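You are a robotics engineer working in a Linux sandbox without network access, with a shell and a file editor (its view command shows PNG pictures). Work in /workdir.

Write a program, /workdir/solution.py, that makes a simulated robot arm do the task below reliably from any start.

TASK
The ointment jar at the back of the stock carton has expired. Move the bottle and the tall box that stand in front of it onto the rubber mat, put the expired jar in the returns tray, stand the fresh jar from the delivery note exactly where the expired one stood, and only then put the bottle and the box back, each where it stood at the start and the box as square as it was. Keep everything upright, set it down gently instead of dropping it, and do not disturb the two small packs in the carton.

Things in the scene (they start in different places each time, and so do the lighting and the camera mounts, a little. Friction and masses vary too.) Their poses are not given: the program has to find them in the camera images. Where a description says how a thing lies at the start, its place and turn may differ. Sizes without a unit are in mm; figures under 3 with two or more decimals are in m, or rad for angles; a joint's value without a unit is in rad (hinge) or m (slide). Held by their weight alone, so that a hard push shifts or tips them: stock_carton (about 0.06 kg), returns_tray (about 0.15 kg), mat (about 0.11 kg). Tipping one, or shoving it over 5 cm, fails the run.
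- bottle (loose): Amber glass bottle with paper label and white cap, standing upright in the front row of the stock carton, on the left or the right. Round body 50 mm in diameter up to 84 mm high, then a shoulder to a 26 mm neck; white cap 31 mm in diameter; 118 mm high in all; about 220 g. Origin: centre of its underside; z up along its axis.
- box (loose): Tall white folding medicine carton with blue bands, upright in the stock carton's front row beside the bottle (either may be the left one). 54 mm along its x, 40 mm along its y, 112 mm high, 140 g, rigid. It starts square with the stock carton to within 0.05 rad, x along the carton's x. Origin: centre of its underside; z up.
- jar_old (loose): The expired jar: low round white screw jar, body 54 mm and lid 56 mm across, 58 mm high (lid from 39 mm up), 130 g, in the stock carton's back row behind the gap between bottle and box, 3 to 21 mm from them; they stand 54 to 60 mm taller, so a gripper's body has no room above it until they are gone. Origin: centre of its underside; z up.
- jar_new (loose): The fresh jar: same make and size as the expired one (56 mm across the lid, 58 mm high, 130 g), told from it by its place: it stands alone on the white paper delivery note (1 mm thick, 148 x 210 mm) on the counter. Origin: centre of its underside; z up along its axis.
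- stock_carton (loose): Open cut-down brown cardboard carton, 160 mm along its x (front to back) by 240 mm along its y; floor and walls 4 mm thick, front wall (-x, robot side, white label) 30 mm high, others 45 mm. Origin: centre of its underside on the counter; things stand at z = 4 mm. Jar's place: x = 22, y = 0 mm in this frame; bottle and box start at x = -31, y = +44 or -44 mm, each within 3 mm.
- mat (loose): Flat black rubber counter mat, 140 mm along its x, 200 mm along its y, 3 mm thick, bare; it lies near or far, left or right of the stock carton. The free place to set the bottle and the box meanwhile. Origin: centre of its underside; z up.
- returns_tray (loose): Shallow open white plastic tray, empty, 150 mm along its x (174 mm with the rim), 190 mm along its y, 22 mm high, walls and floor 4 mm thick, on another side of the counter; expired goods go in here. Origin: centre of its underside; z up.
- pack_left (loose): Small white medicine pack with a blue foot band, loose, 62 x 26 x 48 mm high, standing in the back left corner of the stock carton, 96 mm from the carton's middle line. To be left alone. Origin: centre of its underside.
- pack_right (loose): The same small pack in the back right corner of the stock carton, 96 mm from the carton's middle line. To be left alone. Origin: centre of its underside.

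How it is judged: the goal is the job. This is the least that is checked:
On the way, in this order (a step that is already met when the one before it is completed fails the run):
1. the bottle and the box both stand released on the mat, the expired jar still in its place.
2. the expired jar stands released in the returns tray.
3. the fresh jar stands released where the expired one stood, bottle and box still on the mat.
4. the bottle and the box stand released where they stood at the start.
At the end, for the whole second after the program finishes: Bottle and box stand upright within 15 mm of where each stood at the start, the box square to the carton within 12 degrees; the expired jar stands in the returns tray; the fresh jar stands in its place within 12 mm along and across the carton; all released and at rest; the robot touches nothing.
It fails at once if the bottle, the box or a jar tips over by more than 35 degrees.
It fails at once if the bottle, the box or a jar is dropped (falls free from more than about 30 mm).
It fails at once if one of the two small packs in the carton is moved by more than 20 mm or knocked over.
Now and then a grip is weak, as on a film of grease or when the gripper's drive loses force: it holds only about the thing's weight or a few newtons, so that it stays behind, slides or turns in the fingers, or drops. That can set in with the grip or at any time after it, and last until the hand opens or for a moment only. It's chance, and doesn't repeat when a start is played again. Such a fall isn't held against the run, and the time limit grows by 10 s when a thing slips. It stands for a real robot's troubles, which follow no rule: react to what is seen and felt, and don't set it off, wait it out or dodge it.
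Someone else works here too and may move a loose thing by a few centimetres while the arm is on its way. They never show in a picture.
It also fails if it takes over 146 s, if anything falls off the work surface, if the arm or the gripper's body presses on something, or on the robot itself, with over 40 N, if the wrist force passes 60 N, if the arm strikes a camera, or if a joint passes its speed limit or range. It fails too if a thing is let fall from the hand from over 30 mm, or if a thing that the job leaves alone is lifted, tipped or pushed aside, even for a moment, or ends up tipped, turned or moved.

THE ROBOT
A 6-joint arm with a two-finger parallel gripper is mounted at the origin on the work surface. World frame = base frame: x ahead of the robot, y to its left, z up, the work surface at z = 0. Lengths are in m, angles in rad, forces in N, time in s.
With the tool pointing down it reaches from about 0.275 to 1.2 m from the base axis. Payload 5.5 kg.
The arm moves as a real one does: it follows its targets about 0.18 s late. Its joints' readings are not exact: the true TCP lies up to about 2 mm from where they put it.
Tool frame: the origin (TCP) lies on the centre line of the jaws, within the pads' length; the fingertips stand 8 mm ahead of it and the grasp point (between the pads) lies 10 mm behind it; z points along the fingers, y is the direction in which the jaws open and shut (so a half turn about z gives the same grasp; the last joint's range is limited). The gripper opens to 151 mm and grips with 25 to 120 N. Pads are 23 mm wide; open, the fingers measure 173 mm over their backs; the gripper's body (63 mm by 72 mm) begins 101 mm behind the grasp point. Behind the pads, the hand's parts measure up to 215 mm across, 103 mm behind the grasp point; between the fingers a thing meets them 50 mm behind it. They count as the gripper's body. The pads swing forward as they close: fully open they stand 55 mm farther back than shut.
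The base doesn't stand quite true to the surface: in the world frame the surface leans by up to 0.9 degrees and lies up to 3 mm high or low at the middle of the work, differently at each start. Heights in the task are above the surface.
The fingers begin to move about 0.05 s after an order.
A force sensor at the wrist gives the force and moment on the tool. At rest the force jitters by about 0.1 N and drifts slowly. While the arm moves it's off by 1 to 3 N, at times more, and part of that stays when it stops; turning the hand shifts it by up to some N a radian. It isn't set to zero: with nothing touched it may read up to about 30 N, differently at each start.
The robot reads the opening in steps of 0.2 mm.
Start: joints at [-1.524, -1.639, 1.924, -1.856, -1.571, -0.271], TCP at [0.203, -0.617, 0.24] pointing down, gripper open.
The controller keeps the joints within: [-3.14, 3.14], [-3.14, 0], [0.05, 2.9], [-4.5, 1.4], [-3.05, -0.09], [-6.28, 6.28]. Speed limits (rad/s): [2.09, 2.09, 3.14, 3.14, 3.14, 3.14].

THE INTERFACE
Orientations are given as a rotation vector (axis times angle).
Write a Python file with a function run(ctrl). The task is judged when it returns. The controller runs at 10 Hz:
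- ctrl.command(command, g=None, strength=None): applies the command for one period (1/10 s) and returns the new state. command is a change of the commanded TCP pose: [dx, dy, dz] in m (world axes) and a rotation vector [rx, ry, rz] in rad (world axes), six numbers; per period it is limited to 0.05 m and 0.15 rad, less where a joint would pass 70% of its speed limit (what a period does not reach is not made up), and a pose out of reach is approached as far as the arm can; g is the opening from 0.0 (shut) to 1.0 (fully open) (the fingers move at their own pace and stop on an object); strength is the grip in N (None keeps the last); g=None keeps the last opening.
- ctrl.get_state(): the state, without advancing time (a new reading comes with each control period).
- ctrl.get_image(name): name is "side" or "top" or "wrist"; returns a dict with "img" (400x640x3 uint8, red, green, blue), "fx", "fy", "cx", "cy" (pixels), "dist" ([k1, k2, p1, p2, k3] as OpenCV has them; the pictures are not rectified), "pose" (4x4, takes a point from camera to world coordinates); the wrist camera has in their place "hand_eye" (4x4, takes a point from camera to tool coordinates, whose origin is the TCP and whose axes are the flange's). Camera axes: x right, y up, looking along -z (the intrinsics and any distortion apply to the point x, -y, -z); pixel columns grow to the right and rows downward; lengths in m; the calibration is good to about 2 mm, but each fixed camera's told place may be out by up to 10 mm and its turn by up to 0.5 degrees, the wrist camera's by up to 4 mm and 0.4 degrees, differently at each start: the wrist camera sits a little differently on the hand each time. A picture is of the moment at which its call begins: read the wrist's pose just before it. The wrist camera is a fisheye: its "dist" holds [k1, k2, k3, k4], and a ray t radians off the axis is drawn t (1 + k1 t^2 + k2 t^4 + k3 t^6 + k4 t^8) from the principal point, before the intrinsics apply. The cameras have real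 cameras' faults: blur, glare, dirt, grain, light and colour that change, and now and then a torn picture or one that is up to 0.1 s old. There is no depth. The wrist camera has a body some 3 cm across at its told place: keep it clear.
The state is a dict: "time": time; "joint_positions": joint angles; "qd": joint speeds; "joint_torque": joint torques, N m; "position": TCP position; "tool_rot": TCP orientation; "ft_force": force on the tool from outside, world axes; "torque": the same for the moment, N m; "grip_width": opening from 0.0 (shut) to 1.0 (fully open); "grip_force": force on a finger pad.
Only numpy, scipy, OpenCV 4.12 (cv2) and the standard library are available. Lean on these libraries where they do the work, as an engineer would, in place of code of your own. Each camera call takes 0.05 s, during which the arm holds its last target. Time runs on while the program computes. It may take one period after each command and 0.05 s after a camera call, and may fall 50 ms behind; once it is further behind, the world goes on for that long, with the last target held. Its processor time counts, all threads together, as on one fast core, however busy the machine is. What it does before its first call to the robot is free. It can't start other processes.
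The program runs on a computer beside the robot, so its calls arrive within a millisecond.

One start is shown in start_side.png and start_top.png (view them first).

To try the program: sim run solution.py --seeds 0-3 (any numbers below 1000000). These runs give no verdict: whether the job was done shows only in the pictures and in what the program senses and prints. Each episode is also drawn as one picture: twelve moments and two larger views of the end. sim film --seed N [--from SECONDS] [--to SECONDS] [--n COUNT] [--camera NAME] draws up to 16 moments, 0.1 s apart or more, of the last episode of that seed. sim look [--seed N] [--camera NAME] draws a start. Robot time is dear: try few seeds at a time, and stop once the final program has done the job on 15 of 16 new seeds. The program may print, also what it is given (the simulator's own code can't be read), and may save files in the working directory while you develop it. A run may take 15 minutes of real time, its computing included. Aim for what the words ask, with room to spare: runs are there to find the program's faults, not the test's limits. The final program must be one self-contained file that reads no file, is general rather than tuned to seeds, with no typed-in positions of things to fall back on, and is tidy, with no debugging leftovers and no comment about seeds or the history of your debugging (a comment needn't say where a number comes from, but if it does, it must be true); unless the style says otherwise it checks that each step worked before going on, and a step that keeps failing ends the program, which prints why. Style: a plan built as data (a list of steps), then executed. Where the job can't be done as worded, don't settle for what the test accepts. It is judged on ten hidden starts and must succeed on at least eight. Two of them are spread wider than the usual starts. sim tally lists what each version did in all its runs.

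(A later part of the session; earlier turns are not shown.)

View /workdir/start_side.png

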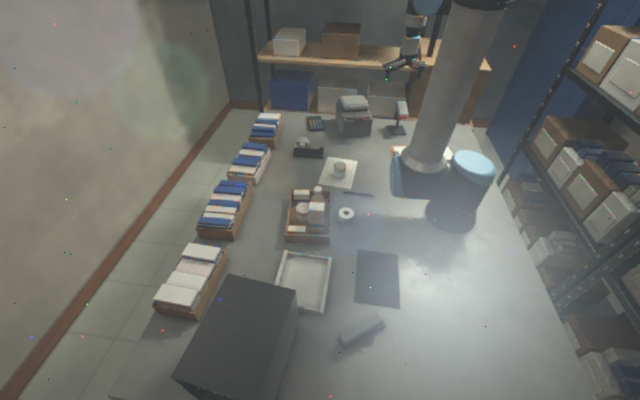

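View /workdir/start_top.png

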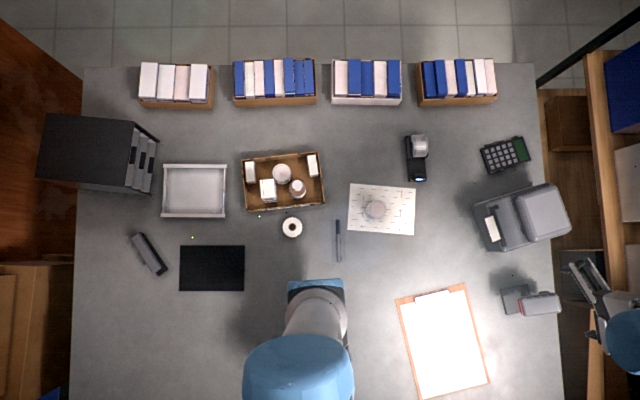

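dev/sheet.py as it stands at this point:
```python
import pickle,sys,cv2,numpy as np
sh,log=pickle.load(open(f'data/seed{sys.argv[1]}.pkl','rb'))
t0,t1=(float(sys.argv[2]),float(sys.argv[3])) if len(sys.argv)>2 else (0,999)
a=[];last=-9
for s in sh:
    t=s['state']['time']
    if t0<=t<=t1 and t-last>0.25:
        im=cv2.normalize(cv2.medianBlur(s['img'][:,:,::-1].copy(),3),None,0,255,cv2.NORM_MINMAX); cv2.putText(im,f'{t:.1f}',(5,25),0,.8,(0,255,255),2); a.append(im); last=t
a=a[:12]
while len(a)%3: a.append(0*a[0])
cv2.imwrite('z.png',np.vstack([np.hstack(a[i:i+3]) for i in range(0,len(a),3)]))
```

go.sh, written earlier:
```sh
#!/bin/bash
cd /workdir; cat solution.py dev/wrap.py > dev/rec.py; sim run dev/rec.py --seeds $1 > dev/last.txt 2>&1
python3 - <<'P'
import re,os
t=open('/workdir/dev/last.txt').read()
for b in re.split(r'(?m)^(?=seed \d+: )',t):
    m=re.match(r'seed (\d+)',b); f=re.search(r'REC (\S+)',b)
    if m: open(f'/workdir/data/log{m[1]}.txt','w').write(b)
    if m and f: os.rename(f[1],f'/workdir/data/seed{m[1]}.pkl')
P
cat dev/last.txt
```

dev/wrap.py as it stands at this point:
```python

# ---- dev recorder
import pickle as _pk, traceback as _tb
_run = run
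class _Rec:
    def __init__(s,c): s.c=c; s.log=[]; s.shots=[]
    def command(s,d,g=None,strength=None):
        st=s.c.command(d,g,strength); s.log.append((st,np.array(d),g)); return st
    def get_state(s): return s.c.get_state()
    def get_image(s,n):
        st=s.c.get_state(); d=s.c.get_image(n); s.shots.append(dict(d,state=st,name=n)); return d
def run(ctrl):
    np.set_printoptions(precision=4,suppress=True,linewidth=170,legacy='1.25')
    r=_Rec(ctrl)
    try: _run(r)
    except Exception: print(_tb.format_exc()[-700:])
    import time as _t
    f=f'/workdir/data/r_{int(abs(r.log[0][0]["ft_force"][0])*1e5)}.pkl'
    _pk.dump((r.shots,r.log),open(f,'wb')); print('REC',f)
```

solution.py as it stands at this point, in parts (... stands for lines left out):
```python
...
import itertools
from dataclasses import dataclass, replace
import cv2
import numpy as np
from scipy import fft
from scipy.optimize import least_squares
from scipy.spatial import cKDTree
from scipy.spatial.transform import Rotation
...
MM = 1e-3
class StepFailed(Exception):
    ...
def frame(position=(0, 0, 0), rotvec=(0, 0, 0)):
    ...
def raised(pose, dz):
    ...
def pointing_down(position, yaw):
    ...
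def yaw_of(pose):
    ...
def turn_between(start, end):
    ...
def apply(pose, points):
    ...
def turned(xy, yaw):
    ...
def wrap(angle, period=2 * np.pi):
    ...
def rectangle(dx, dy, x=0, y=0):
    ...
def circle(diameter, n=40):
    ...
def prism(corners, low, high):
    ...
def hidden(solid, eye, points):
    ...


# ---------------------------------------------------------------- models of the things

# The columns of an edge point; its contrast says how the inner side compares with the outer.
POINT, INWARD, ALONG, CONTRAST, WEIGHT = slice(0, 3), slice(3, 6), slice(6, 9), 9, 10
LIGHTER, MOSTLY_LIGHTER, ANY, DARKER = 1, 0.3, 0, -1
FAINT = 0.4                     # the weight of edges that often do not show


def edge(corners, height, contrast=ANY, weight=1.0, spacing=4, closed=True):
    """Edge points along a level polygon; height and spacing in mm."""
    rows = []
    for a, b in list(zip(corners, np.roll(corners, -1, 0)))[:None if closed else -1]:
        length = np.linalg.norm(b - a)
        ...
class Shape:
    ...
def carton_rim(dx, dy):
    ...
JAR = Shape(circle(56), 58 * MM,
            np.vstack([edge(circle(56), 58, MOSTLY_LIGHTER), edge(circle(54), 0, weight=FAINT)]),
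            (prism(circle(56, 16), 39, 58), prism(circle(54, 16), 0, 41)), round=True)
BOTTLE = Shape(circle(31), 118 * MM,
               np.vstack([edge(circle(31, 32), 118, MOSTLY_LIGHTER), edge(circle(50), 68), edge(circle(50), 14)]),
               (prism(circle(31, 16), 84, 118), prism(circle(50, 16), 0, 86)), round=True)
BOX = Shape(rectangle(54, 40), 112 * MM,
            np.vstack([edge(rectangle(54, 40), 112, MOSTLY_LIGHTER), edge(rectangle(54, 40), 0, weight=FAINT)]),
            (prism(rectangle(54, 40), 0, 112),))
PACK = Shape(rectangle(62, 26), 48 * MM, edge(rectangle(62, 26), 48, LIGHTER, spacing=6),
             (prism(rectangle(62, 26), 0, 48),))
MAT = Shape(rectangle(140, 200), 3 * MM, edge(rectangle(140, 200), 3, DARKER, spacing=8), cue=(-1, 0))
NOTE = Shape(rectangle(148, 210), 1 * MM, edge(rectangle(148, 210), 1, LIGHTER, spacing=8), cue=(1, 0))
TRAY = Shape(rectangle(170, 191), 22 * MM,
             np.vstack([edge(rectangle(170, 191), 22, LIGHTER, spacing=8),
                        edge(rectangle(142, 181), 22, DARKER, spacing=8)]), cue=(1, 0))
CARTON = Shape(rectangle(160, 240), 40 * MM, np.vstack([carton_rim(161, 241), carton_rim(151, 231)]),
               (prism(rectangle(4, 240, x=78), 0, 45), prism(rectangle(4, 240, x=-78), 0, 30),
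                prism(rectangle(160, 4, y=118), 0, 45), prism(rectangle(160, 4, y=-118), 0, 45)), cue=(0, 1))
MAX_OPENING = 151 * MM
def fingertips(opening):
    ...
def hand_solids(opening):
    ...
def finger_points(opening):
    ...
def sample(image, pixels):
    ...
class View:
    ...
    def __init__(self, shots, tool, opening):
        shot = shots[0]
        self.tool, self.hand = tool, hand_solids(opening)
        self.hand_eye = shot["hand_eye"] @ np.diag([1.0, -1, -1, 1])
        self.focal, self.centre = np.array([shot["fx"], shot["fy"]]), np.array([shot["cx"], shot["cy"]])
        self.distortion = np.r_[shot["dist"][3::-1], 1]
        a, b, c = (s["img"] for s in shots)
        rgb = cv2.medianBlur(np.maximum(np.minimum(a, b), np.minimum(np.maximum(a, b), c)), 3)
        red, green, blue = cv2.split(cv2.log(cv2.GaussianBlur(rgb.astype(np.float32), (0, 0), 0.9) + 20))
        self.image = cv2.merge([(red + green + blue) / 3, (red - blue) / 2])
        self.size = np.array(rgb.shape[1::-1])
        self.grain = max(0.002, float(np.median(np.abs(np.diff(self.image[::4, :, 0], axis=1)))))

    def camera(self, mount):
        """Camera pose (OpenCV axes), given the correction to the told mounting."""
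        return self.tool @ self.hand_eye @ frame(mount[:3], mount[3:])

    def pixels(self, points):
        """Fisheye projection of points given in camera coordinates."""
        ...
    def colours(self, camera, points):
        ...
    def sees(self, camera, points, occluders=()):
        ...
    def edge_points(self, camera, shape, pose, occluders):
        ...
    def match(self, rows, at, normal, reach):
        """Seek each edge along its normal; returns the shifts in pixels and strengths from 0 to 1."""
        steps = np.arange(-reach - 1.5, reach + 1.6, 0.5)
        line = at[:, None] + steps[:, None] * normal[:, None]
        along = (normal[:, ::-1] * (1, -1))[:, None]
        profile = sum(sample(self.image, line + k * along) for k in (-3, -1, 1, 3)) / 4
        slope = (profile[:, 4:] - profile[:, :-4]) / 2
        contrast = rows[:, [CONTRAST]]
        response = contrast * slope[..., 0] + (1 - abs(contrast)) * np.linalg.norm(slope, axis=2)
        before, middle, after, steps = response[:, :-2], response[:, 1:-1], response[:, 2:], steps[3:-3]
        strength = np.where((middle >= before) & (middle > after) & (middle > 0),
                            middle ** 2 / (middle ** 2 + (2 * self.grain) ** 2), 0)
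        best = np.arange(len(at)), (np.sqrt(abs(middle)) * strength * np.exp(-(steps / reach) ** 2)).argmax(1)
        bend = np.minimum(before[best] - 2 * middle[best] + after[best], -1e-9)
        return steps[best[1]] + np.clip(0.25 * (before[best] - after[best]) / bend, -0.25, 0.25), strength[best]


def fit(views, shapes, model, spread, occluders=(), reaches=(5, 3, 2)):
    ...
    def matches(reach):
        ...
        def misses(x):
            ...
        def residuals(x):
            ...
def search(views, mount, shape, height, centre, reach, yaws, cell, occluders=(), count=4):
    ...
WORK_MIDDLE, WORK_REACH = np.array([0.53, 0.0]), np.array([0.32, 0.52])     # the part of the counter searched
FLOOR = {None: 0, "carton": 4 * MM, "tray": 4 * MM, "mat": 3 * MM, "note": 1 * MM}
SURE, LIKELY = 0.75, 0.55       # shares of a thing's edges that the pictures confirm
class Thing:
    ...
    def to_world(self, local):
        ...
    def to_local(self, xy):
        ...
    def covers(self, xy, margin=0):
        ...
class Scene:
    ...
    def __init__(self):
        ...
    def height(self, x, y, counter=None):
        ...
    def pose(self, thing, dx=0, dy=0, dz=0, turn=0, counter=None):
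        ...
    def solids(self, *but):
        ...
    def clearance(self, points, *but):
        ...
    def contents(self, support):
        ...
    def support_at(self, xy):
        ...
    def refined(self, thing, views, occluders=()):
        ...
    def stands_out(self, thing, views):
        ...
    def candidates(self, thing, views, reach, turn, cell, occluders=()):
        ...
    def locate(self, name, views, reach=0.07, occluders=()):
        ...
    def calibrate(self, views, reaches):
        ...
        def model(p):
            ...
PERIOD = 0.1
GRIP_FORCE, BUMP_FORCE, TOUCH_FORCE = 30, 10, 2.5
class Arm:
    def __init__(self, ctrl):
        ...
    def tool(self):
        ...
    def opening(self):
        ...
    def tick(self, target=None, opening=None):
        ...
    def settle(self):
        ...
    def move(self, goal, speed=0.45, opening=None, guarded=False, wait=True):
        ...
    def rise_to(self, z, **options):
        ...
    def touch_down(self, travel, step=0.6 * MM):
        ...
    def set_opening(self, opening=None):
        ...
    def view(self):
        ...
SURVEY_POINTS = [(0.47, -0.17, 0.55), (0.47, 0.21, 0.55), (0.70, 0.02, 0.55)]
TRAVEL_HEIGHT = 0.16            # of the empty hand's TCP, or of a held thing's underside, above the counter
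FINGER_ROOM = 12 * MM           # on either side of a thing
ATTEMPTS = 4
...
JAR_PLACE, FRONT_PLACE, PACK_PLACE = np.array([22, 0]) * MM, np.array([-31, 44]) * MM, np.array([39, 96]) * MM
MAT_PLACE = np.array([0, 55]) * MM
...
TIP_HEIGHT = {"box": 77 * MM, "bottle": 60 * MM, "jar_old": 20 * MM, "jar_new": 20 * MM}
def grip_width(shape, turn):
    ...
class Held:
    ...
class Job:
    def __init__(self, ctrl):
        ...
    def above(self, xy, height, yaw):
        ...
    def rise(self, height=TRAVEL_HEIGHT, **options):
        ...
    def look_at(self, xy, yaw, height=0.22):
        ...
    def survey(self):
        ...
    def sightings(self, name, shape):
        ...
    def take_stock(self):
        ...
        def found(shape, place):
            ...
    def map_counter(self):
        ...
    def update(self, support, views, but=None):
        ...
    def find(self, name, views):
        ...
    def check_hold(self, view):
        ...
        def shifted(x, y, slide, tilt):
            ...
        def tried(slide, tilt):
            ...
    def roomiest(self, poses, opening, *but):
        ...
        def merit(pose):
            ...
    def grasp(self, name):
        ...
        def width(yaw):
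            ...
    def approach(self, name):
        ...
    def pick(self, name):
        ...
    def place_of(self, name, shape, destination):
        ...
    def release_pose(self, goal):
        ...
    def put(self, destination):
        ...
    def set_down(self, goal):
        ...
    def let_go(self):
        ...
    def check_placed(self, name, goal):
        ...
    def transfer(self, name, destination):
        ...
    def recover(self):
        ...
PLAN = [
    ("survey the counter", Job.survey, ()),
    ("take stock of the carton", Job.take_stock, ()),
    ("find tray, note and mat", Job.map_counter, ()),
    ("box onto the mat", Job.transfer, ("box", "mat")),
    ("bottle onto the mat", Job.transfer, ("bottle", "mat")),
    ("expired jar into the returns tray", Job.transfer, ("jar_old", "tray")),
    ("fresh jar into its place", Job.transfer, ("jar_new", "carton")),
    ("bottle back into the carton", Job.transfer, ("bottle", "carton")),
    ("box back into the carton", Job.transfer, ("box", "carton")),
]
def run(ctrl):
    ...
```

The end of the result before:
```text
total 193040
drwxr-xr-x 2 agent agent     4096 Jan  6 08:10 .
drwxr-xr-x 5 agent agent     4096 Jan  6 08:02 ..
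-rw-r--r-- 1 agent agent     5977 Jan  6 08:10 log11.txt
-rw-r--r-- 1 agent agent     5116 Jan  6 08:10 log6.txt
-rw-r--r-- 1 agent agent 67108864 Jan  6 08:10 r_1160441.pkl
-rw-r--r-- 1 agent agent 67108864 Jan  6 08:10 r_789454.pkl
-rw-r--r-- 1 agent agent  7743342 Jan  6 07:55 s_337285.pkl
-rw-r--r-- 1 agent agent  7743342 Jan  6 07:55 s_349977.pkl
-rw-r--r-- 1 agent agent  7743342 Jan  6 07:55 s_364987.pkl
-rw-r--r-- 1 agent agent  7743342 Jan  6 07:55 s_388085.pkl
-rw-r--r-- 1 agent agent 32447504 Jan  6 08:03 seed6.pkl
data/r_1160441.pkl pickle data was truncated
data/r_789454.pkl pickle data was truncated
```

```bash
cd /workdir; python3 - <<'E'
import pickle,os,numpy as np
for f,n in (('data/r_789454.pkl',6),('data/r_1160441.pkl',11)):
    u=pickle._Unpickler(open(f,'rb'))
    try: u.load()
    except Exception as e: pass
    sh=[v for v in u.memo.values() if isinstance(v,dict) and 'img' in v and 'state' in v]
    sh=sh[:len(sh)//3*3]
    o=[dict(sh[i],img=np.median([s['img'] for s in sh[i:i+3]],0).astype(np.uint8)) for i in range(0,len(sh),3)]
    print([round(s['state']['time'],1) for s in o])
    pickle.dump((o,[]),open(f'data/old{n}.pkl','wb')); os.remove(f)
s=open('dev/wrap.py').read()
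s=s.replace('''    _pk.dump((r.shots,r.log),open(f,'wb')); print('REC',f)''','''    o=[]
    for i in range(0,len(r.shots)-2,3):
        a,b,c=(s['img'] for s in r.shots[i:i+3]); o.append(dict(r.shots[i],img=np.maximum(np.minimum(a,b),np.minimum(np.maximum(a,b),c))))
    _pk.dump((o[:80],r.log),open(f,'wb')); print('REC',f)''')
open('dev/wrap.py','w').write(s)
E
cp data/old6.pkl data/seed6.pkl; cp data/old11.pkl data/seed11.pkl; python3 dev/sheet.py 6 46 66; cp z.png z1.png;  python3 dev/sheet.py 11 46 68
```

View /workdir/z1.png

View /workdir/z.png

```text
[3.3, 5.3, 7.1, 10.0, 12.5, 17.4, 18.3, 20.8, 23.5, 25.2, 28.1, 30.3, 31.1, 33.9, 36.6, 38.4, 41.6, 43.4, 44.6, 47.1, 50.2, 51.9, 55.4, 57.4, 59.1, 60.0, 61.2, 63.8, 69.0]
[3.3, 5.3, 7.1, 9.7, 12.2, 16.9, 17.8, 20.2, 22.7, 24.4, 27.3, 28.9, 29.7, 32.6, 35.1, 36.8, 39.8, 41.7, 42.8, 45.3, 47.8, 49.5, 52.8, 55.5, 56.8, 59.3, 62.1, 63.7, 67.5]
```

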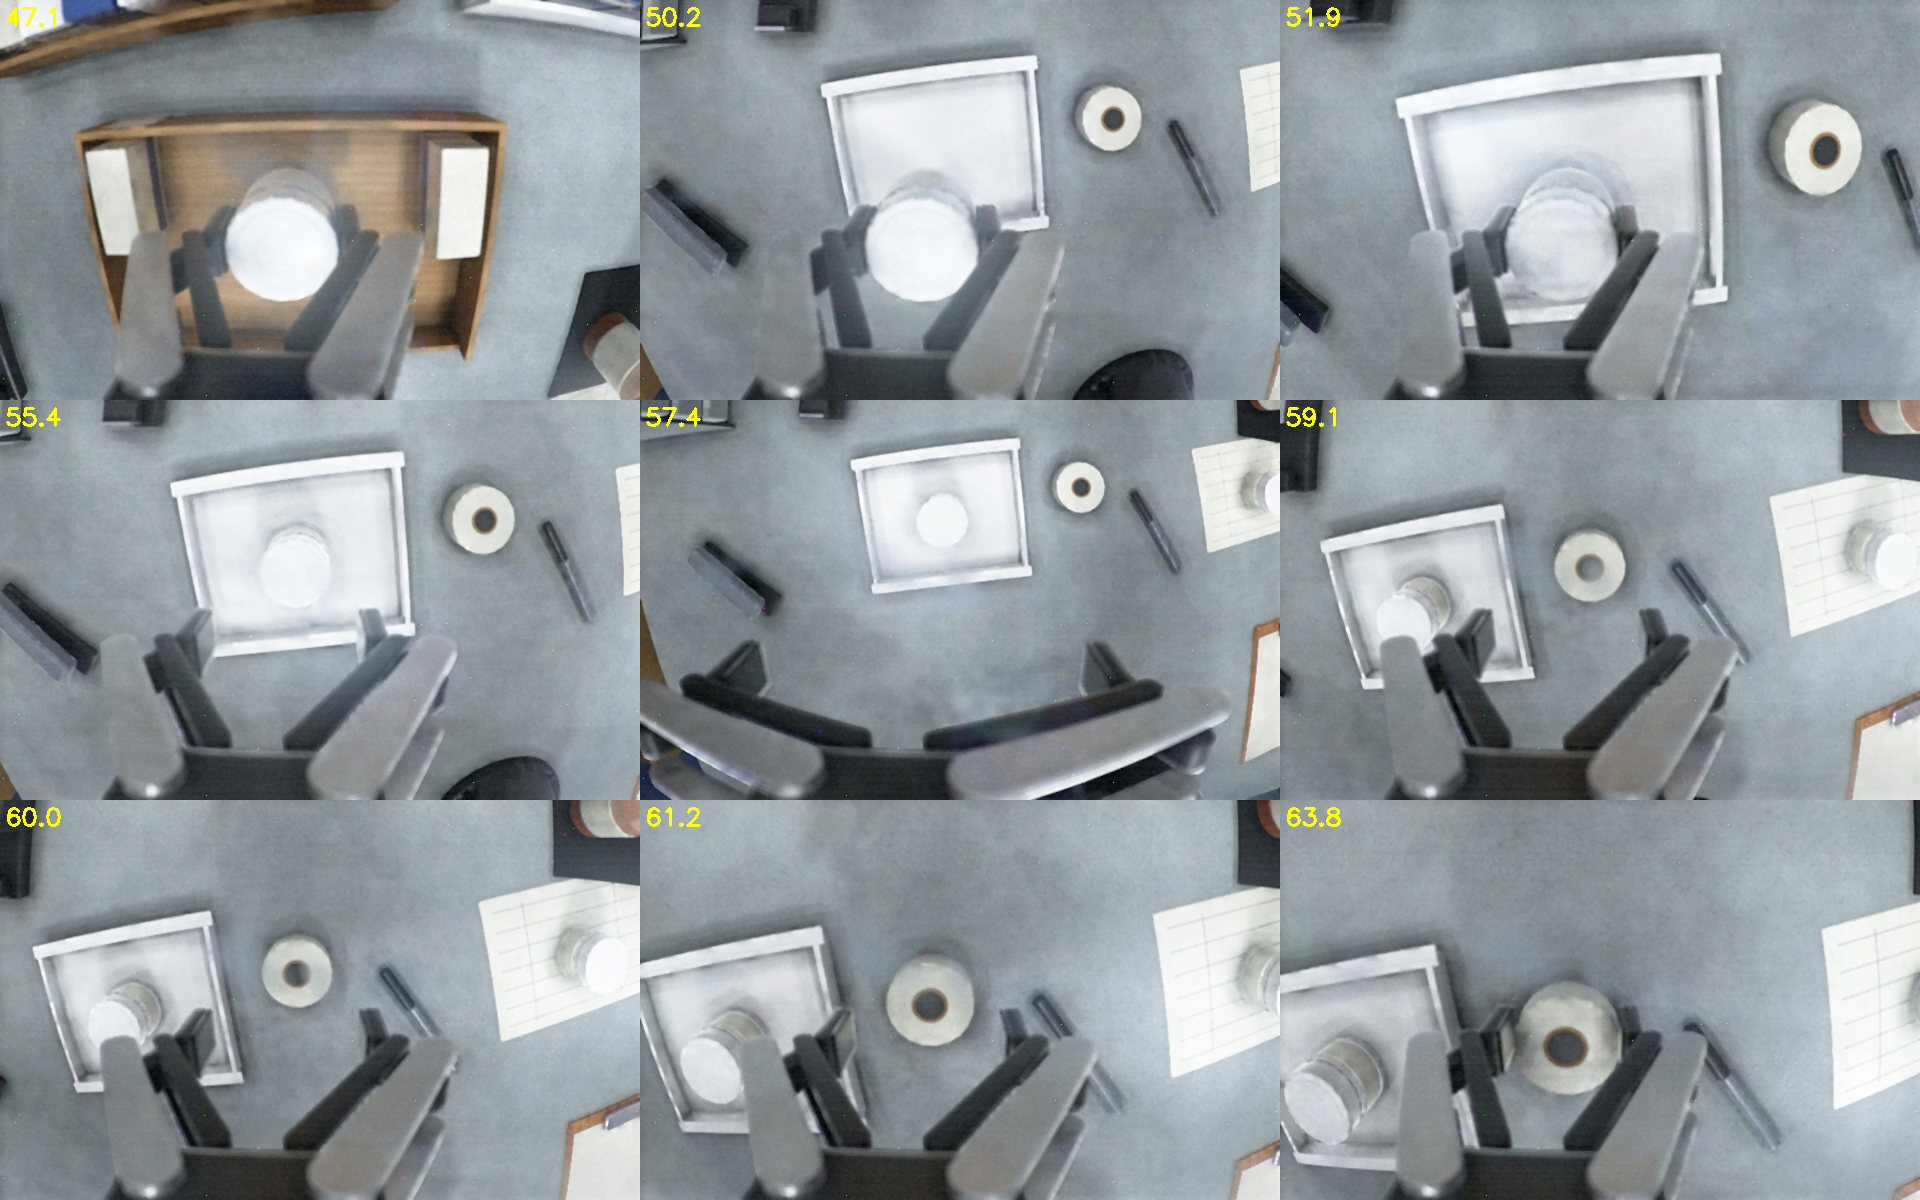

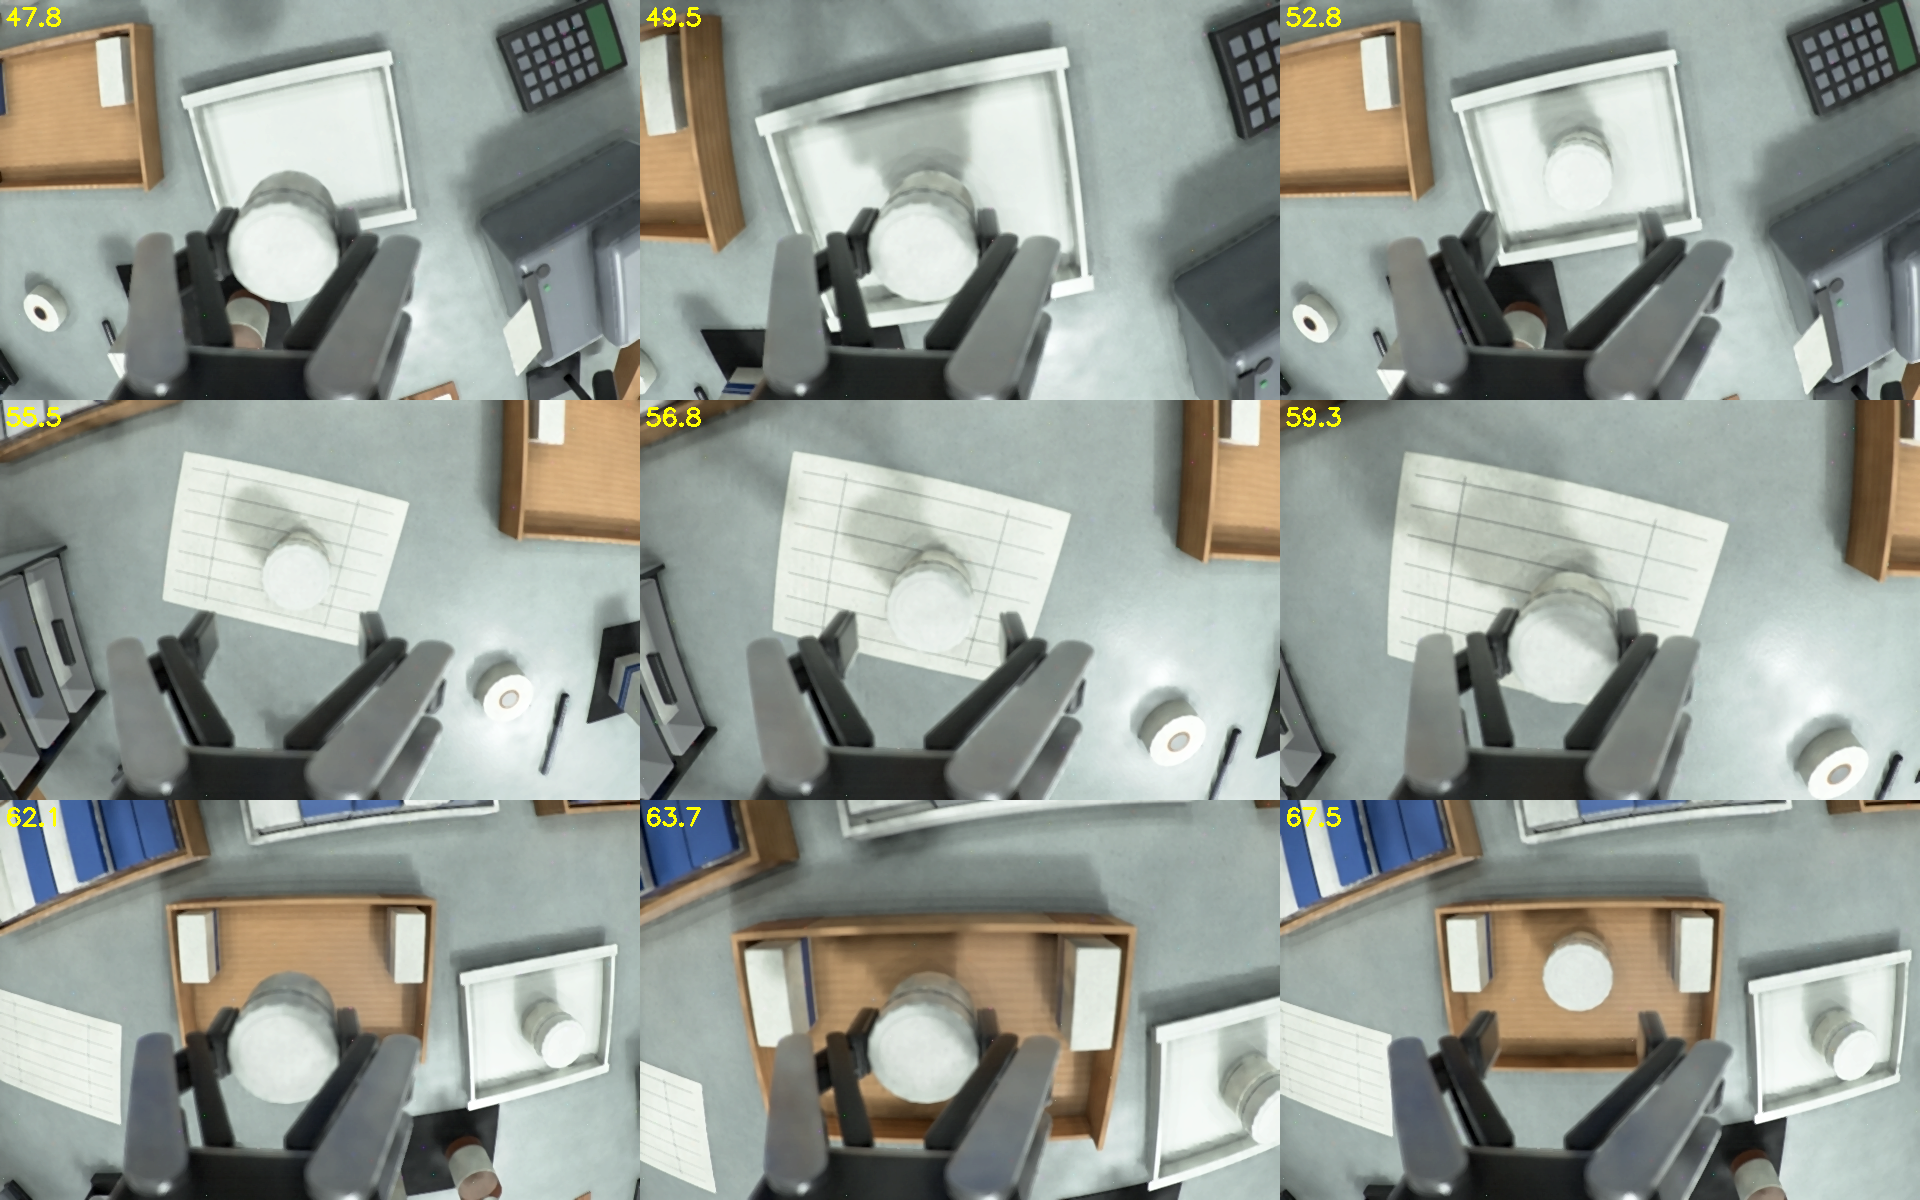

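```bash
cd /workdir; python3 - <<'E'
s=open('solution.py').read()
a=s.index('        a, b, c = (s["img"] for s in shots)'); b=s.index("    def camera(self, mount)")
s=s[:a]+'''        a, b, c = (s["img"] for s in shots)
        median = cv2.medianBlur(np.maximum(np.minimum(a, b), np.minimum(np.maximum(a, b), c)), 3).astype(np.float32)
        rgb = cv2.GaussianBlur(sum(np.clip(img, median - 6, median + 6) for img in (a, b, c)) / 3, (0, 0), 0.9)
        red, green, blue = cv2.split(rgb)
        level = float(np.median(green[:230:4, ::4])) + 20
        self.image = cv2.merge([(red + green + blue) / (3 * level), (red - blue) / (red + blue + 40)])
        self.size = np.array(rgb.shape[1::-1])
        self.grain = max(0.002, float(np.median(abs(np.diff(self.image[::4, :, 0], axis=1)))))

'''+s[b:]
s=s.replace('''        slope = (profile[:, 4:] - profile[:, :-4]) / 2
''','''        # Average neighbours on the same line or arc, so that faint edges rise out of the grain.
        apart = at[:, None] - at
        across = (apart * (normal[:, None] + normal)).sum(2) / 2
        share = np.exp(-(apart ** 2).sum(2) / 12 ** 2) * (abs(across) < 1) * (normal @ normal.T > 0.85)
        profile = np.tensordot(share / share.sum(1, keepdims=True), profile, 1)
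        slope = (profile[:, 3:] - profile[:, :-3]) / 1.5
''')
s=s.replace("steps = np.arange(-reach - 1.5, reach + 1.6, 0.5)","steps = np.arange(-reach - 1.25, reach + 1.3, 0.5)")
s=s.replace("response[:, 2:], steps[3:-3]","response[:, 2:], steps[2:-3] + 0.25")
s=s.replace("(2 * self.grain) ** 2), 0)","(KG * self.grain) ** 2), 0)").replace("FAINT = 0.4 ","KG = 1.2\nFAINT = 0.4 ")
open('solution.py','w').write(s)
s=open('dev/wrap.py').read()
a=s.index("    o=[]")
s=s[:a]+'''    _pk.dump(r.log,open(f,'wb'))
    for i in range(0,len(r.shots),60): _pk.dump(r.shots[i:i+60],open(f+f'.{i//60}','wb'))
    print('REC',f)
'''
open('dev/wrap.py','w').write(s)
s=open('go.sh').read()
s=s.replace("import re,os","import re,os,pickle,glob").replace("    if m and f: os.rename(f[1],f'/workdir/data/seed{m[1]}.pkl')","""    if m and f:
        sh=sum((pickle.load(open(g,'rb')) for g in sorted(glob.glob(f[1]+'.*'))),[])
        pickle.dump((sh,pickle.load(open(f[1],'rb'))),open(f'/workdir/data/seed{m[1]}.pkl','wb'))
        for g in glob.glob(f[1]+'*'): os.remove(g)""")
open('go.sh','w').write(s)
E
cat > dev/replay.py <<'E'
import sys,pickle,io,contextlib; sys.path.insert(0,'/workdir')
import solution as S
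from solution import *
np.set_printoptions(precision=4,suppress=True,linewidth=170,legacy='1.25')
def views(f):
    sh,log=pickle.load(open(f'/workdir/data/{f}.pkl','rb'))
    if f.startswith('old'): sh=[s for s in sh for _ in range(3)]
    V=[]
    for i in range(0,len(sh)-2,3):
        s=sh[i]['state']; v=View(sh[i:i+3],frame(s['position'],s['tool_rot']),s['grip_width']*MAX_OPENING); v.t=s['time']; v.rgb=sh[i]['img']; v.w=s['grip_width']*MAX_OPENING; V.append(v)
    return V
class Fake:
    def __init__(s,V): s.V=list(V); s.target=np.eye(4); s.state={'time':0}
    def view(s): return s.V.pop(0)
    def move(s,*a,**k): pass
    rise_to=move
class C:
    def get_state(s): return dict(position=np.zeros(3),tool_rot=np.zeros(3))
@contextlib.contextmanager
def quiet():
    with contextlib.redirect_stdout(io.StringIO()): yield
def setup(V):
    j=Job(C()); j.arm=Fake(V); j.survey(); j.take_stock(); j.map_counter(); return j
E
cat > dev/t4.py <<'E'
from replay import *
for f,cases in (('old6',[('jar_old',55.4),('jar_old',57.4),('jar_old',60.0),('jar_new',3.3),('jar_new',57.4),('jar_new',60.0)]),('old11',[('jar_old',52.8),('jar_old',62.1),('jar_new',5.3),('jar_new',55.5),('jar_new',56.8)])):
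  V=views(f)
  for kg in (2,1.2,.8):
    S.KG=kg
    with quiet() if kg!=1.2 else contextlib.nullcontext(): j=setup(V)
    sc=j.scene; T=sc.things
    T['jar_old']=Thing(JAR,T['tray'].xy,0,'tray')
    for n,t in cases:
        v=min(V,key=lambda v:abs(v.t-t))
        c=sc.candidates(T[n],[v],.07,0,1.5*MM)
        print(f,kg,n,t,round(v.grain,4),[(np.round((k.xy-T[n].xy)/MM),round(k.score,2)) for k in c])
E
cd dev; OMP_NUM_THREADS=1 python3 t4.py | sed 's/array//g'
```

```text
old6 2 jar_old 55.4 0.0045 [(([ 2., -0.]), 0.59), (([40., 48.]), 0.26), (([ 48., -48.]), 0.33), (([ 60., -47.]), 0.34)]
old6 2 jar_old 57.4 0.0047 [(([0., 0.]), 0.82), (([ 46., -50.]), 0.46), (([40., 51.]), 0.3), (([-17., -54.]), 0.38)]
old6 2 jar_old 60.0 0.0046 [(([ 27., -25.]), 0.19), (([46., 22.]), 0.45), (([ 17., -26.]), 0.54), (([-2.,  0.]), 0.92)]
old6 2 jar_new 3.3 0.0052 [(([ 0., -0.]), 0.78), (([ 54., -63.]), 0.46), (([12.,  0.]), 0.22), (([ 55., -13.]), 0.36)]
old6 2 jar_new 57.4 0.0047 [(([ 3., 47.]), 0.47), (([-0., -0.]), 0.98), (([ 1., 22.]), 0.58), (([44., 32.]), 0.5)]
old6 2 jar_new 60.0 0.0046 [(([-1., -1.]), 0.76), (([12., 37.]), 0.34), (([49., -6.]), 0.39), (([-14.,   1.]), 0.3)]
carton [(([0.674, 0.058]), -0.04, 0.76), (([0.673, 0.021]), -0.04, 0.5), (([0.706, 0.049]), -1.47, 0.32), (([0.707, 0.013]), -1.59, 0.53)]
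    carton [ 0.2 -1.2] 0.007 0.86
    box [-0.  0.] -0.0 1.0
    bottle [-0.  0.] 0.0 0.89
    jar_old [ 0. -0.] 0.0 1.0
mount [-0.0012  0.0018  0.0024  0.0013 -0.002   0.014 ] counter [ 0.0017 -0.0093  0.005 ] {'carton': 0.66, 'bottle': 0.84, 'box': 0.98, 'jar_old': 1.0, 'pack_left': 1.0, 'pack_right': 1.0}
home {'box': (([-0.0338, -0.0423]), -0.008264499275656867), 'bottle': (([-0.0329,  0.0438]), 0.011260646937208518), 'jar_old': (([ 0.022 , -0.0005]), 0.011260646937208518), 'jar_new': (([ 0.022 , -0.0005]), 0.011260646937208518)}
tray [(([0.37 , 0.246]), 0.06, 0.98), (([ 0.392, -0.203]), 0.17, 0.18)]
note [(([ 0.403, -0.209]), 0.22, 0.87), (([0.377, 0.255]), 0.05, 0.54), (([0.35 , 0.253]), 0.07, 0.5), (([0.379, 0.228]), 0.06, 0.6)]
mat [(([ 0.546, -0.275]), -0.03, 1.0), (([ 0.575, -0.306]), 1.54, 0.53), (([ 0.853, -0.443]), 0.06, 0.75)]
    jar_new [-2.3  1.5] 0.0 0.83
mount [-0.0013  0.0023  0.003   0.0023 -0.0017  0.0143] counter [ 0.002  -0.0043  0.0021] {'carton': 0.86, 'bottle': 0.85, 'box': 0.97, 'jar_old': 1.0, 'pack_left': 1.0, 'pack_right': 1.0, 'tray': 0.97, 'note': 0.86, 'mat': 1.0, 'jar_new': 0.84}
old6 1.2 jar_old 55.4 0.0045 [(([ 1., -0.]), 0.68), (([40., 49.]), 0.34), (([ 48., -48.]), 0.42), (([ 60., -47.]), 0.37)]
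old6 1.2 jar_old 57.4 0.0047 [(([0., 0.]), 0.87), (([ 46., -50.]), 0.57), (([40., 57.]), 0.45), (([-17., -54.]), 0.43)]
old6 1.2 jar_old 60.0 0.0046 [(([ 28., -28.]), 0.38), (([46., 22.]), 0.53), (([ 17., -26.]), 0.64), (([-2.,  0.]), 0.97)]
old6 1.2 jar_new 3.3 0.0052 [(([ 0., -0.]), 0.9), (([ 54., -63.]), 0.49), (([12.,  1.]), 0.35), (([ 55., -13.]), 0.48)]
old6 1.2 jar_new 57.4 0.0047 [(([ 3., 47.]), 0.57), (([-0., -0.]), 0.99), (([ 1., 22.]), 0.71), (([44., 32.]), 0.59)]
old6 1.2 jar_new 60.0 0.0046 [(([-1., -1.]), 0.88), (([13., 37.]), 0.44), (([49., -6.]), 0.45), (([-14.,   1.]), 0.35)]
old6 0.8 jar_old 55.4 0.0045 [(([0., 0.]), 0.71), (([40., 49.]), 0.37), (([ 48., -48.]), 0.45), (([ 60., -46.]), 0.42)]
old6 0.8 jar_old 57.4 0.0047 [(([0., 0.]), 0.89), (([ 46., -50.]), 0.64), (([40., 57.]), 0.52), (([-17., -53.]), 0.52)]
old6 0.8 jar_old 60.0 0.0046 [(([ 28., -28.]), 0.48), (([47., 22.]), 0.56), (([ 17., -26.]), 0.71), (([-2.,  0.]), 0.99)]
old6 0.8 jar_new 3.3 0.0052 [(([ 0., -0.]), 0.95), (([ 54., -64.]), 0.49), (([12.,  1.]), 0.44), (([ 55., -12.]), 0.54)]
old6 0.8 jar_new 57.4 0.0047 [(([ 3., 47.]), 0.62), (([-0., -0.]), 1.0), (([ 2., 22.]), 0.79), (([44., 32.]), 0.65)]
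old6 0.8 jar_new 60.0 0.0046 [(([-1., -1.]), 0.94), (([13., 37.]), 0.49), (([49., -6.]), 0.53), (([-14.,   1.]), 0.41)]
old11 2 jar_old 52.8 0.0038 [(([-1.,  0.]), 0.64), (([ 42., -53.]), 0.49), (([45., 49.]), 0.5), (([13., -6.]), 0.38)]
old11 2 jar_old 62.1 0.0038 [(([-1., -1.]), 0.85), (([39., 36.]), 0.44), (([ 57., -20.]), 0.42), (([10.,  9.]), 0.46)]
old11 2 jar_new 5.3 0.0032 [(([0., 1.]), 0.99), (([-62., -33.]), 0.55), (([-32., -48.]), 0.7), (([-47., -40.]), 0.69)]
old11 2 jar_new 55.5 0.0033 [(([-0.,  0.]), 0.82), (([55., 17.]), 0.48), (([45., 69.]), 0.47), (([ 18., -55.]), 0.44)]
old11 2 jar_new 56.8 0.0033 [(([-0., -0.]), 0.69), (([ 28., -56.]), 0.3), (([54., 10.]), 0.35), (([15., -8.]), 0.28)]
carton [(([ 0.675, -0.079]), -0.18, 0.79), (([ 0.669, -0.113]), -0.18, 0.65), (([ 0.68, -0.05]), -0.18, 0.61), (([ 0.709, -0.126]), 1.38, 0.53)]
    carton [-2.1  0.7] 0.001 0.9
    box [-0.  0.] -0.001 1.0
    bottle [-0.  0.] 0.0 0.94
    jar_old [-0.  0.] 0.0 1.0
mount [-0.0002 -0.0003 -0.0023  0.0003 -0.0086  0.0103] counter [-0.0021  0.0018 -0.0016] {'carton': 0.76, 'bottle': 0.94, 'box': 1.0, 'jar_old': 1.0, 'pack_left': 1.0, 'pack_right': 0.96}
home {'box': (([-0.0314,  0.0437]), -0.038781730323567354), 'bottle': (([-0.0331, -0.0428]), 0.010886346082789267), 'jar_old': (([ 0.0218, -0.0005]), 0.010886346082789267), 'jar_new': (([ 0.0218, -0.0005]), 0.010886346082789267)}
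tray [(([ 0.569, -0.329]), 0.0, 0.98), (([ 0.569, -0.295]), 0.01, 0.56), (([ 0.608, -0.318]), -1.57, 0.3), (([0.628, 0.263]), -0.44, 0.21)]
note [(([0.637, 0.269]), -0.44, 1.0), (([ 0.582, -0.339]), 0.0, 0.51), (([ 0.582, -0.314]), -0.0, 0.58), (([ 0.556, -0.34 ]), 0.0, 0.5)]
mat [(([ 0.408, -0.173]), -0.06, 1.0), (([ 0.412, -0.117]), -0.06, 0.71), (([ 0.405, -0.235]), -0.05, 0.57), (([ 0.854, -0.438]), 0.04, 0.62)]
    jar_new [-11.7 -16.8] 0.0 0.93
mount [-0.0004 -0.0001 -0.0025  0.0003 -0.0085  0.0104] counter [-0.0024  0.0109 -0.0043] {'carton': 0.91, 'bottle': 0.95, 'box': 1.0, 'jar_old': 1.0, 'pack_left': 1.0, 'pack_right': 0.96, 'tray': 0.98, 'note': 1.0, 'mat': 1.0, 'jar_new': 0.9}
old11 1.2 jar_old 52.8 0.0038 [(([-1.,  0.]), 0.67), (([ 42., -52.]), 0.49), (([45., 49.]), 0.57), (([13., -6.]), 0.51)]
old11 1.2 jar_old 62.1 0.0038 [(([-1., -1.]), 0.91), (([39., 35.]), 0.52), (([ 57., -19.]), 0.38), (([10.,  9.]), 0.52)]
old11 1.2 jar_new 5.3 0.0032 [(([0., 1.]), 1.0), (([-62., -33.]), 0.61), (([-32., -49.]), 0.79), (([-47., -40.]), 0.77)]
old11 1.2 jar_new 55.5 0.0033 [(([-0.,  1.]), 0.85), (([55., 17.]), 0.55), (([43., 69.]), 0.44), (([ 18., -55.]), 0.48)]
old11 1.2 jar_new 56.8 0.0033 [(([-0., -0.]), 0.7), (([ 28., -56.]), 0.33), (([54., 10.]), 0.5), (([15., -8.]), 0.37)]
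old11 0.8 jar_old 52.8 0.0038 [(([-1.,  0.]), 0.68), (([ 42., -53.]), 0.5), (([45., 49.]), 0.6), (([13., -6.]), 0.54)]
old11 0.8 jar_old 62.1 0.0038 [(([-1., -1.]), 0.92), (([39., 36.]), 0.57), (([ 59., -17.]), 0.45), (([10.,  9.]), 0.55)]
old11 0.8 jar_new 5.3 0.0032 [(([0., 1.]), 1.0), (([-63., -34.]), 0.66), (([-32., -50.]), 0.75), (([-47., -40.]), 0.8)]
old11 0.8 jar_new 55.5 0.0033 [(([-0.,  1.]), 0.87), (([55., 17.]), 0.63), (([45., 69.]), 0.66), (([ 18., -55.]), 0.51)]
old11 0.8 jar_new 56.8 0.0033 [(([-0., -0.]), 0.71), (([ 28., -57.]), 0.34), (([54., 10.]), 0.59), (([15., -9.]), 0.38)]
```

```bash
cd /workdir; python3 - <<'E'
s=open('solution.py').read()
a=s.index("        profile = sum(sample"); b=s.index("        best = np.arange(len(at))")
s=s[:a]+'''        lines = np.array([sample(self.image, line + k * along) for k in (-3, -1, 1, 3)])
        # Average neighbours on the same line or arc, so that faint edges rise out of the grain.
        apart = at[:, None] - at
        across = (apart * (normal[:, None] + normal)).sum(2) / 2
        share = np.exp(-(apart ** 2).sum(2) / 12 ** 2) * (abs(across) < 1) * (normal @ normal.T > 0.85)
        share /= share.sum(1, keepdims=True)
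        profile = np.tensordot(share, lines.mean(0), 1)
        slope = (profile[:, 3:] - profile[:, :-3]) / 1.5
        sideways = share @ np.linalg.norm(lines[2:].mean(0) - lines[:2].mean(0), axis=2)[:, 2:-3] / 4
        contrast = rows[:, [CONTRAST]]
        response = contrast * slope[..., 0] + (1 - abs(contrast)) * np.linalg.norm(slope, axis=2)
        before, middle, after, steps = response[:, :-2], response[:, 1:-1], response[:, 2:], steps[2:-3] + 0.25
        strength = np.where((middle >= before) & (middle > after) & (middle > 0),
                            middle ** 2 / (middle ** 2 + (KS * sideways) ** 2 + (KG * self.grain) ** 2), 0)
'''+s[b:]
s=s.replace("KG = 1.2","KG, KS = 0.8, 2")
open('solution.py','w').write(s)
E
cat > dev/t4.py <<'E'
from replay import *
def rough(sc,k,v):
    g=np.mgrid[-20:21:1.,-20:21:1.].transpose(1,2,0)*MM
    c=v.colours(v.camera(sc.mount),apply(sc.pose(k),np.dstack([g,0*g[...,0]+.058])))[...,0]
    m=np.linalg.norm(g,axis=2)<.021
    r=c-cv2.GaussianBlur(c,(0,0),3)
    return round(float(r[m].std()/c[m].mean()*100),1)
for f,cases in (('old6',[('jar_old',55.4),('jar_old',57.4),('jar_old',60.0),('jar_new',3.3),('jar_new',57.4),('jar_new',60.0)]),('old11',[('jar_old',52.8),('jar_old',62.1),('jar_new',5.3),('jar_new',55.5),('jar_new',56.8)])):
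  V=views(f)
  for kg,ks in ((.8,1.5),(.8,2.5),(.5,2.5)):
    S.KG=kg;S.KS=ks
    with quiet(): j=setup(V)
    sc=j.scene; T=sc.things
    T['jar_old']=Thing(JAR,T['tray'].xy,0,'tray')
    for n,t in cases:
        v=min(V,key=lambda v:abs(v.t-t))
        c=sc.candidates(T[n],[v],.16 if t==57.4 else .07,0,1.5*MM)
        print(f,kg,ks,n,t,round(v.grain,4),[(np.round((k.xy-T[n].xy)/MM),round(k.score,2),rough(sc,k,v)) for k in c])
E
cd dev; OMP_NUM_THREADS=1 python3 t4.py | sed 's/array//g'
```

```text
old6 0.8 1.5 jar_old 55.4 0.0045 [(([0., 0.]), 0.64, 0.2), (([40., 49.]), 0.3, 0.4), (([ 48., -48.]), 0.31, 0.5), (([ 60., -46.]), 0.3, 2.1)]
old6 0.8 1.5 jar_old 57.4 0.0047 [(([  31., -154.]), 1.0, 6.7), (([0., 0.]), 0.86, 0.2), (([ 42., -50.]), 0.49, 0.4), (([41., 56.]), 0.31, 0.4)]
old6 0.8 1.5 jar_old 60.0 0.0046 [(([ 29., -28.]), 0.32, 3.8), (([43., 23.]), 0.47, 0.6), (([ 17., -26.]), 0.57, 3.0), (([-2.,  0.]), 0.94, 3.0)]
old6 0.8 1.5 jar_new 3.3 0.0052 [(([ 0., -0.]), 0.93, 0.1), (([ 54., -64.]), 0.36, 0.3), (([12.,  1.]), 0.28, 0.8), (([ 55., -13.]), 0.3, 0.7)]
old6 0.8 1.5 jar_new 57.4 0.0047 [(([ 3., 47.]), 0.4, 2.5), (([-0., -0.]), 0.97, 0.1), (([98., 52.]), 0.26, 4.5), (([ 28., 120.]), 0.37, 0.9)]
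old6 0.8 1.5 jar_new 60.0 0.0046 [(([-1., -1.]), 0.91, 0.1), (([12., 37.]), 0.31, 2.5), (([49., -6.]), 0.29, 1.2), (([-13.,   1.]), 0.28, 0.4)]
old6 0.8 2.5 jar_old 55.4 0.0045 [(([0., 0.]), 0.59, 0.2), (([40., 50.]), 0.23, 0.4), (([ 48., -48.]), 0.21, 0.5), (([ 60., -46.]), 0.26, 2.1)]
old6 0.8 2.5 jar_old 57.4 0.0047 [(([  32., -155.]), 0.99, 6.7), (([0., 0.]), 0.82, 0.2), (([ 42., -50.]), 0.39, 0.4), (([41., 56.]), 0.18, 0.4)]
old6 0.8 2.5 jar_old 60.0 0.0046 [(([ 29., -28.]), 0.24, 3.8), (([45., 22.]), 0.24, 0.6), (([ 17., -26.]), 0.46, 3.0), (([-2.,  0.]), 0.87, 3.0)]
old6 0.8 2.5 jar_new 3.3 0.0052 [(([ 0., -0.]), 0.9, 0.1), (([ 54., -64.]), 0.28, 0.3), (([12.,  1.]), 0.19, 0.8), (([ 55., -12.]), 0.19, 0.7)]
old6 0.8 2.5 jar_new 57.4 0.0047 [(([ 3., 47.]), 0.31, 2.5), (([-0., -0.]), 0.93, 0.1), (([96., 52.]), 0.09, 3.8), (([ 28., 120.]), 0.28, 0.9)]
old6 0.8 2.5 jar_new 60.0 0.0046 [(([-1., -1.]), 0.85, 0.1), (([13., 37.]), 0.18, 2.5), (([49., -7.]), 0.2, 1.2), (([-13.,   1.]), 0.21, 0.4)]
old6 0.5 2.5 jar_old 55.4 0.0045 [(([0., 0.]), 0.61, 0.2), (([40., 50.]), 0.22, 0.4), (([ 52., -48.]), 0.16, 0.6), (([ 60., -46.]), 0.26, 2.1)]
old6 0.5 2.5 jar_old 57.4 0.0047 [(([  32., -154.]), 0.99, 6.7), (([0., 0.]), 0.83, 0.2), (([ 42., -50.]), 0.4, 0.4), (([41., 56.]), 0.21, 0.4)]
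old6 0.5 2.5 jar_old 60.0 0.0046 [(([ 29., -28.]), 0.28, 3.8), (([46., 22.]), 0.26, 0.6), (([ 17., -26.]), 0.47, 3.0), (([-2.,  0.]), 0.88, 3.0)]
old6 0.5 2.5 jar_new 3.3 0.0052 [(([ 0., -0.]), 0.92, 0.1), (([ 54., -64.]), 0.29, 0.3), (([12.,  1.]), 0.2, 0.8), (([ 55., -13.]), 0.2, 0.7)]
old6 0.5 2.5 jar_new 57.4 0.0047 [(([ 3., 47.]), 0.31, 2.5), (([-0., -0.]), 0.92, 0.1), (([97., 52.]), 0.1, 4.2), (([ 28., 120.]), 0.28, 0.9)]
old6 0.5 2.5 jar_new 60.0 0.0046 [(([-1., -1.]), 0.87, 0.1), (([13., 37.]), 0.18, 2.5), (([49., -7.]), 0.2, 1.2), (([-13.,   0.]), 0.2, 0.4)]
old11 0.8 1.5 jar_old 52.8 0.0038 [(([-1., -0.]), 0.65, 0.3), (([ 42., -53.]), 0.4, 0.4), (([44., 49.]), 0.29, 1.5), (([13., -6.]), 0.31, 2.7)]
old11 0.8 1.5 jar_old 62.1 0.0038 [(([-1., -1.]), 0.86, 0.2), (([37., 39.]), 0.23, 4.0), (([ 56., -20.]), 0.46, 0.4), (([7., 7.]), 0.26, 2.7)]
old11 0.8 1.5 jar_new 5.3 0.0032 [(([0., 1.]), 0.98, 0.3), (([-65., -32.]), 0.49, 0.9), (([-32., -48.]), 0.55, 0.8), (([-47., -40.]), 0.56, 0.8)]
old11 0.8 1.5 jar_new 55.5 0.0033 [(([-0.,  0.]), 0.83, 0.4), (([54., 21.]), 0.23, 2.8), (([45., 69.]), 0.4, 2.0), (([ 18., -55.]), 0.39, 1.8)]
old11 0.8 1.5 jar_new 56.8 0.0033 [(([-0., -0.]), 0.56, 0.6), (([ 28., -56.]), 0.28, 2.1), (([52., 15.]), 0.24, 3.6), (([ 17., -10.]), 0.22, 3.5)]
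old11 0.8 2.5 jar_old 52.8 0.0038 [(([-1.,  0.]), 0.59, 0.3), (([ 42., -53.]), 0.33, 0.4), (([44., 49.]), 0.19, 1.5), (([13., -6.]), 0.21, 2.7)]
old11 0.8 2.5 jar_old 62.1 0.0038 [(([-1., -1.]), 0.79, 0.2), (([38., 39.]), 0.14, 4.0), (([ 56., -20.]), 0.36, 0.4), (([7., 7.]), 0.19, 2.7)]
old11 0.8 2.5 jar_new 5.3 0.0032 [(([0., 1.]), 0.87, 0.3), (([-66., -31.]), 0.35, 1.1), (([-31., -48.]), 0.29, 0.8), (([-47., -40.]), 0.4, 0.8)]
old11 0.8 2.5 jar_new 55.5 0.0033 [(([-0.,  0.]), 0.76, 0.4), (([54., 21.]), 0.15, 2.8), (([43., 69.]), 0.22, 2.1), (([ 18., -55.]), 0.29, 1.8)]
old11 0.8 2.5 jar_new 56.8 0.0033 [(([-0., -0.]), 0.48, 0.6), (([ 28., -56.]), 0.23, 2.1), (([52., 15.]), 0.13, 3.5), (([17., -9.]), 0.16, 3.5)]
old11 0.5 2.5 jar_old 52.8 0.0038 [(([-1., -0.]), 0.58, 0.3), (([ 42., -53.]), 0.33, 0.4), (([44., 49.]), 0.2, 1.5), (([13., -6.]), 0.2, 2.7)]
old11 0.5 2.5 jar_old 62.1 0.0038 [(([-1., -1.]), 0.79, 0.2), (([38., 39.]), 0.14, 4.0), (([ 56., -20.]), 0.36, 0.4), (([7., 7.]), 0.19, 2.7)]
old11 0.5 2.5 jar_new 5.3 0.0032 [(([0., 1.]), 0.87, 0.3), (([-66., -31.]), 0.36, 1.1), (([-30., -48.]), 0.29, 0.8), (([-47., -40.]), 0.4, 0.8)]
old11 0.5 2.5 jar_new 55.5 0.0033 [(([-0.,  0.]), 0.76, 0.4), (([54., 21.]), 0.15, 2.8), (([43., 69.]), 0.23, 2.1), (([ 18., -55.]), 0.27, 1.8)]
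old11 0.5 2.5 jar_new 56.8 0.0033 [(([-0., -0.]), 0.49, 0.6), (([ 28., -56.]), 0.24, 2.1), (([52., 15.]), 0.13, 3.5), (([17., -9.]), 0.16, 3.5)]
```

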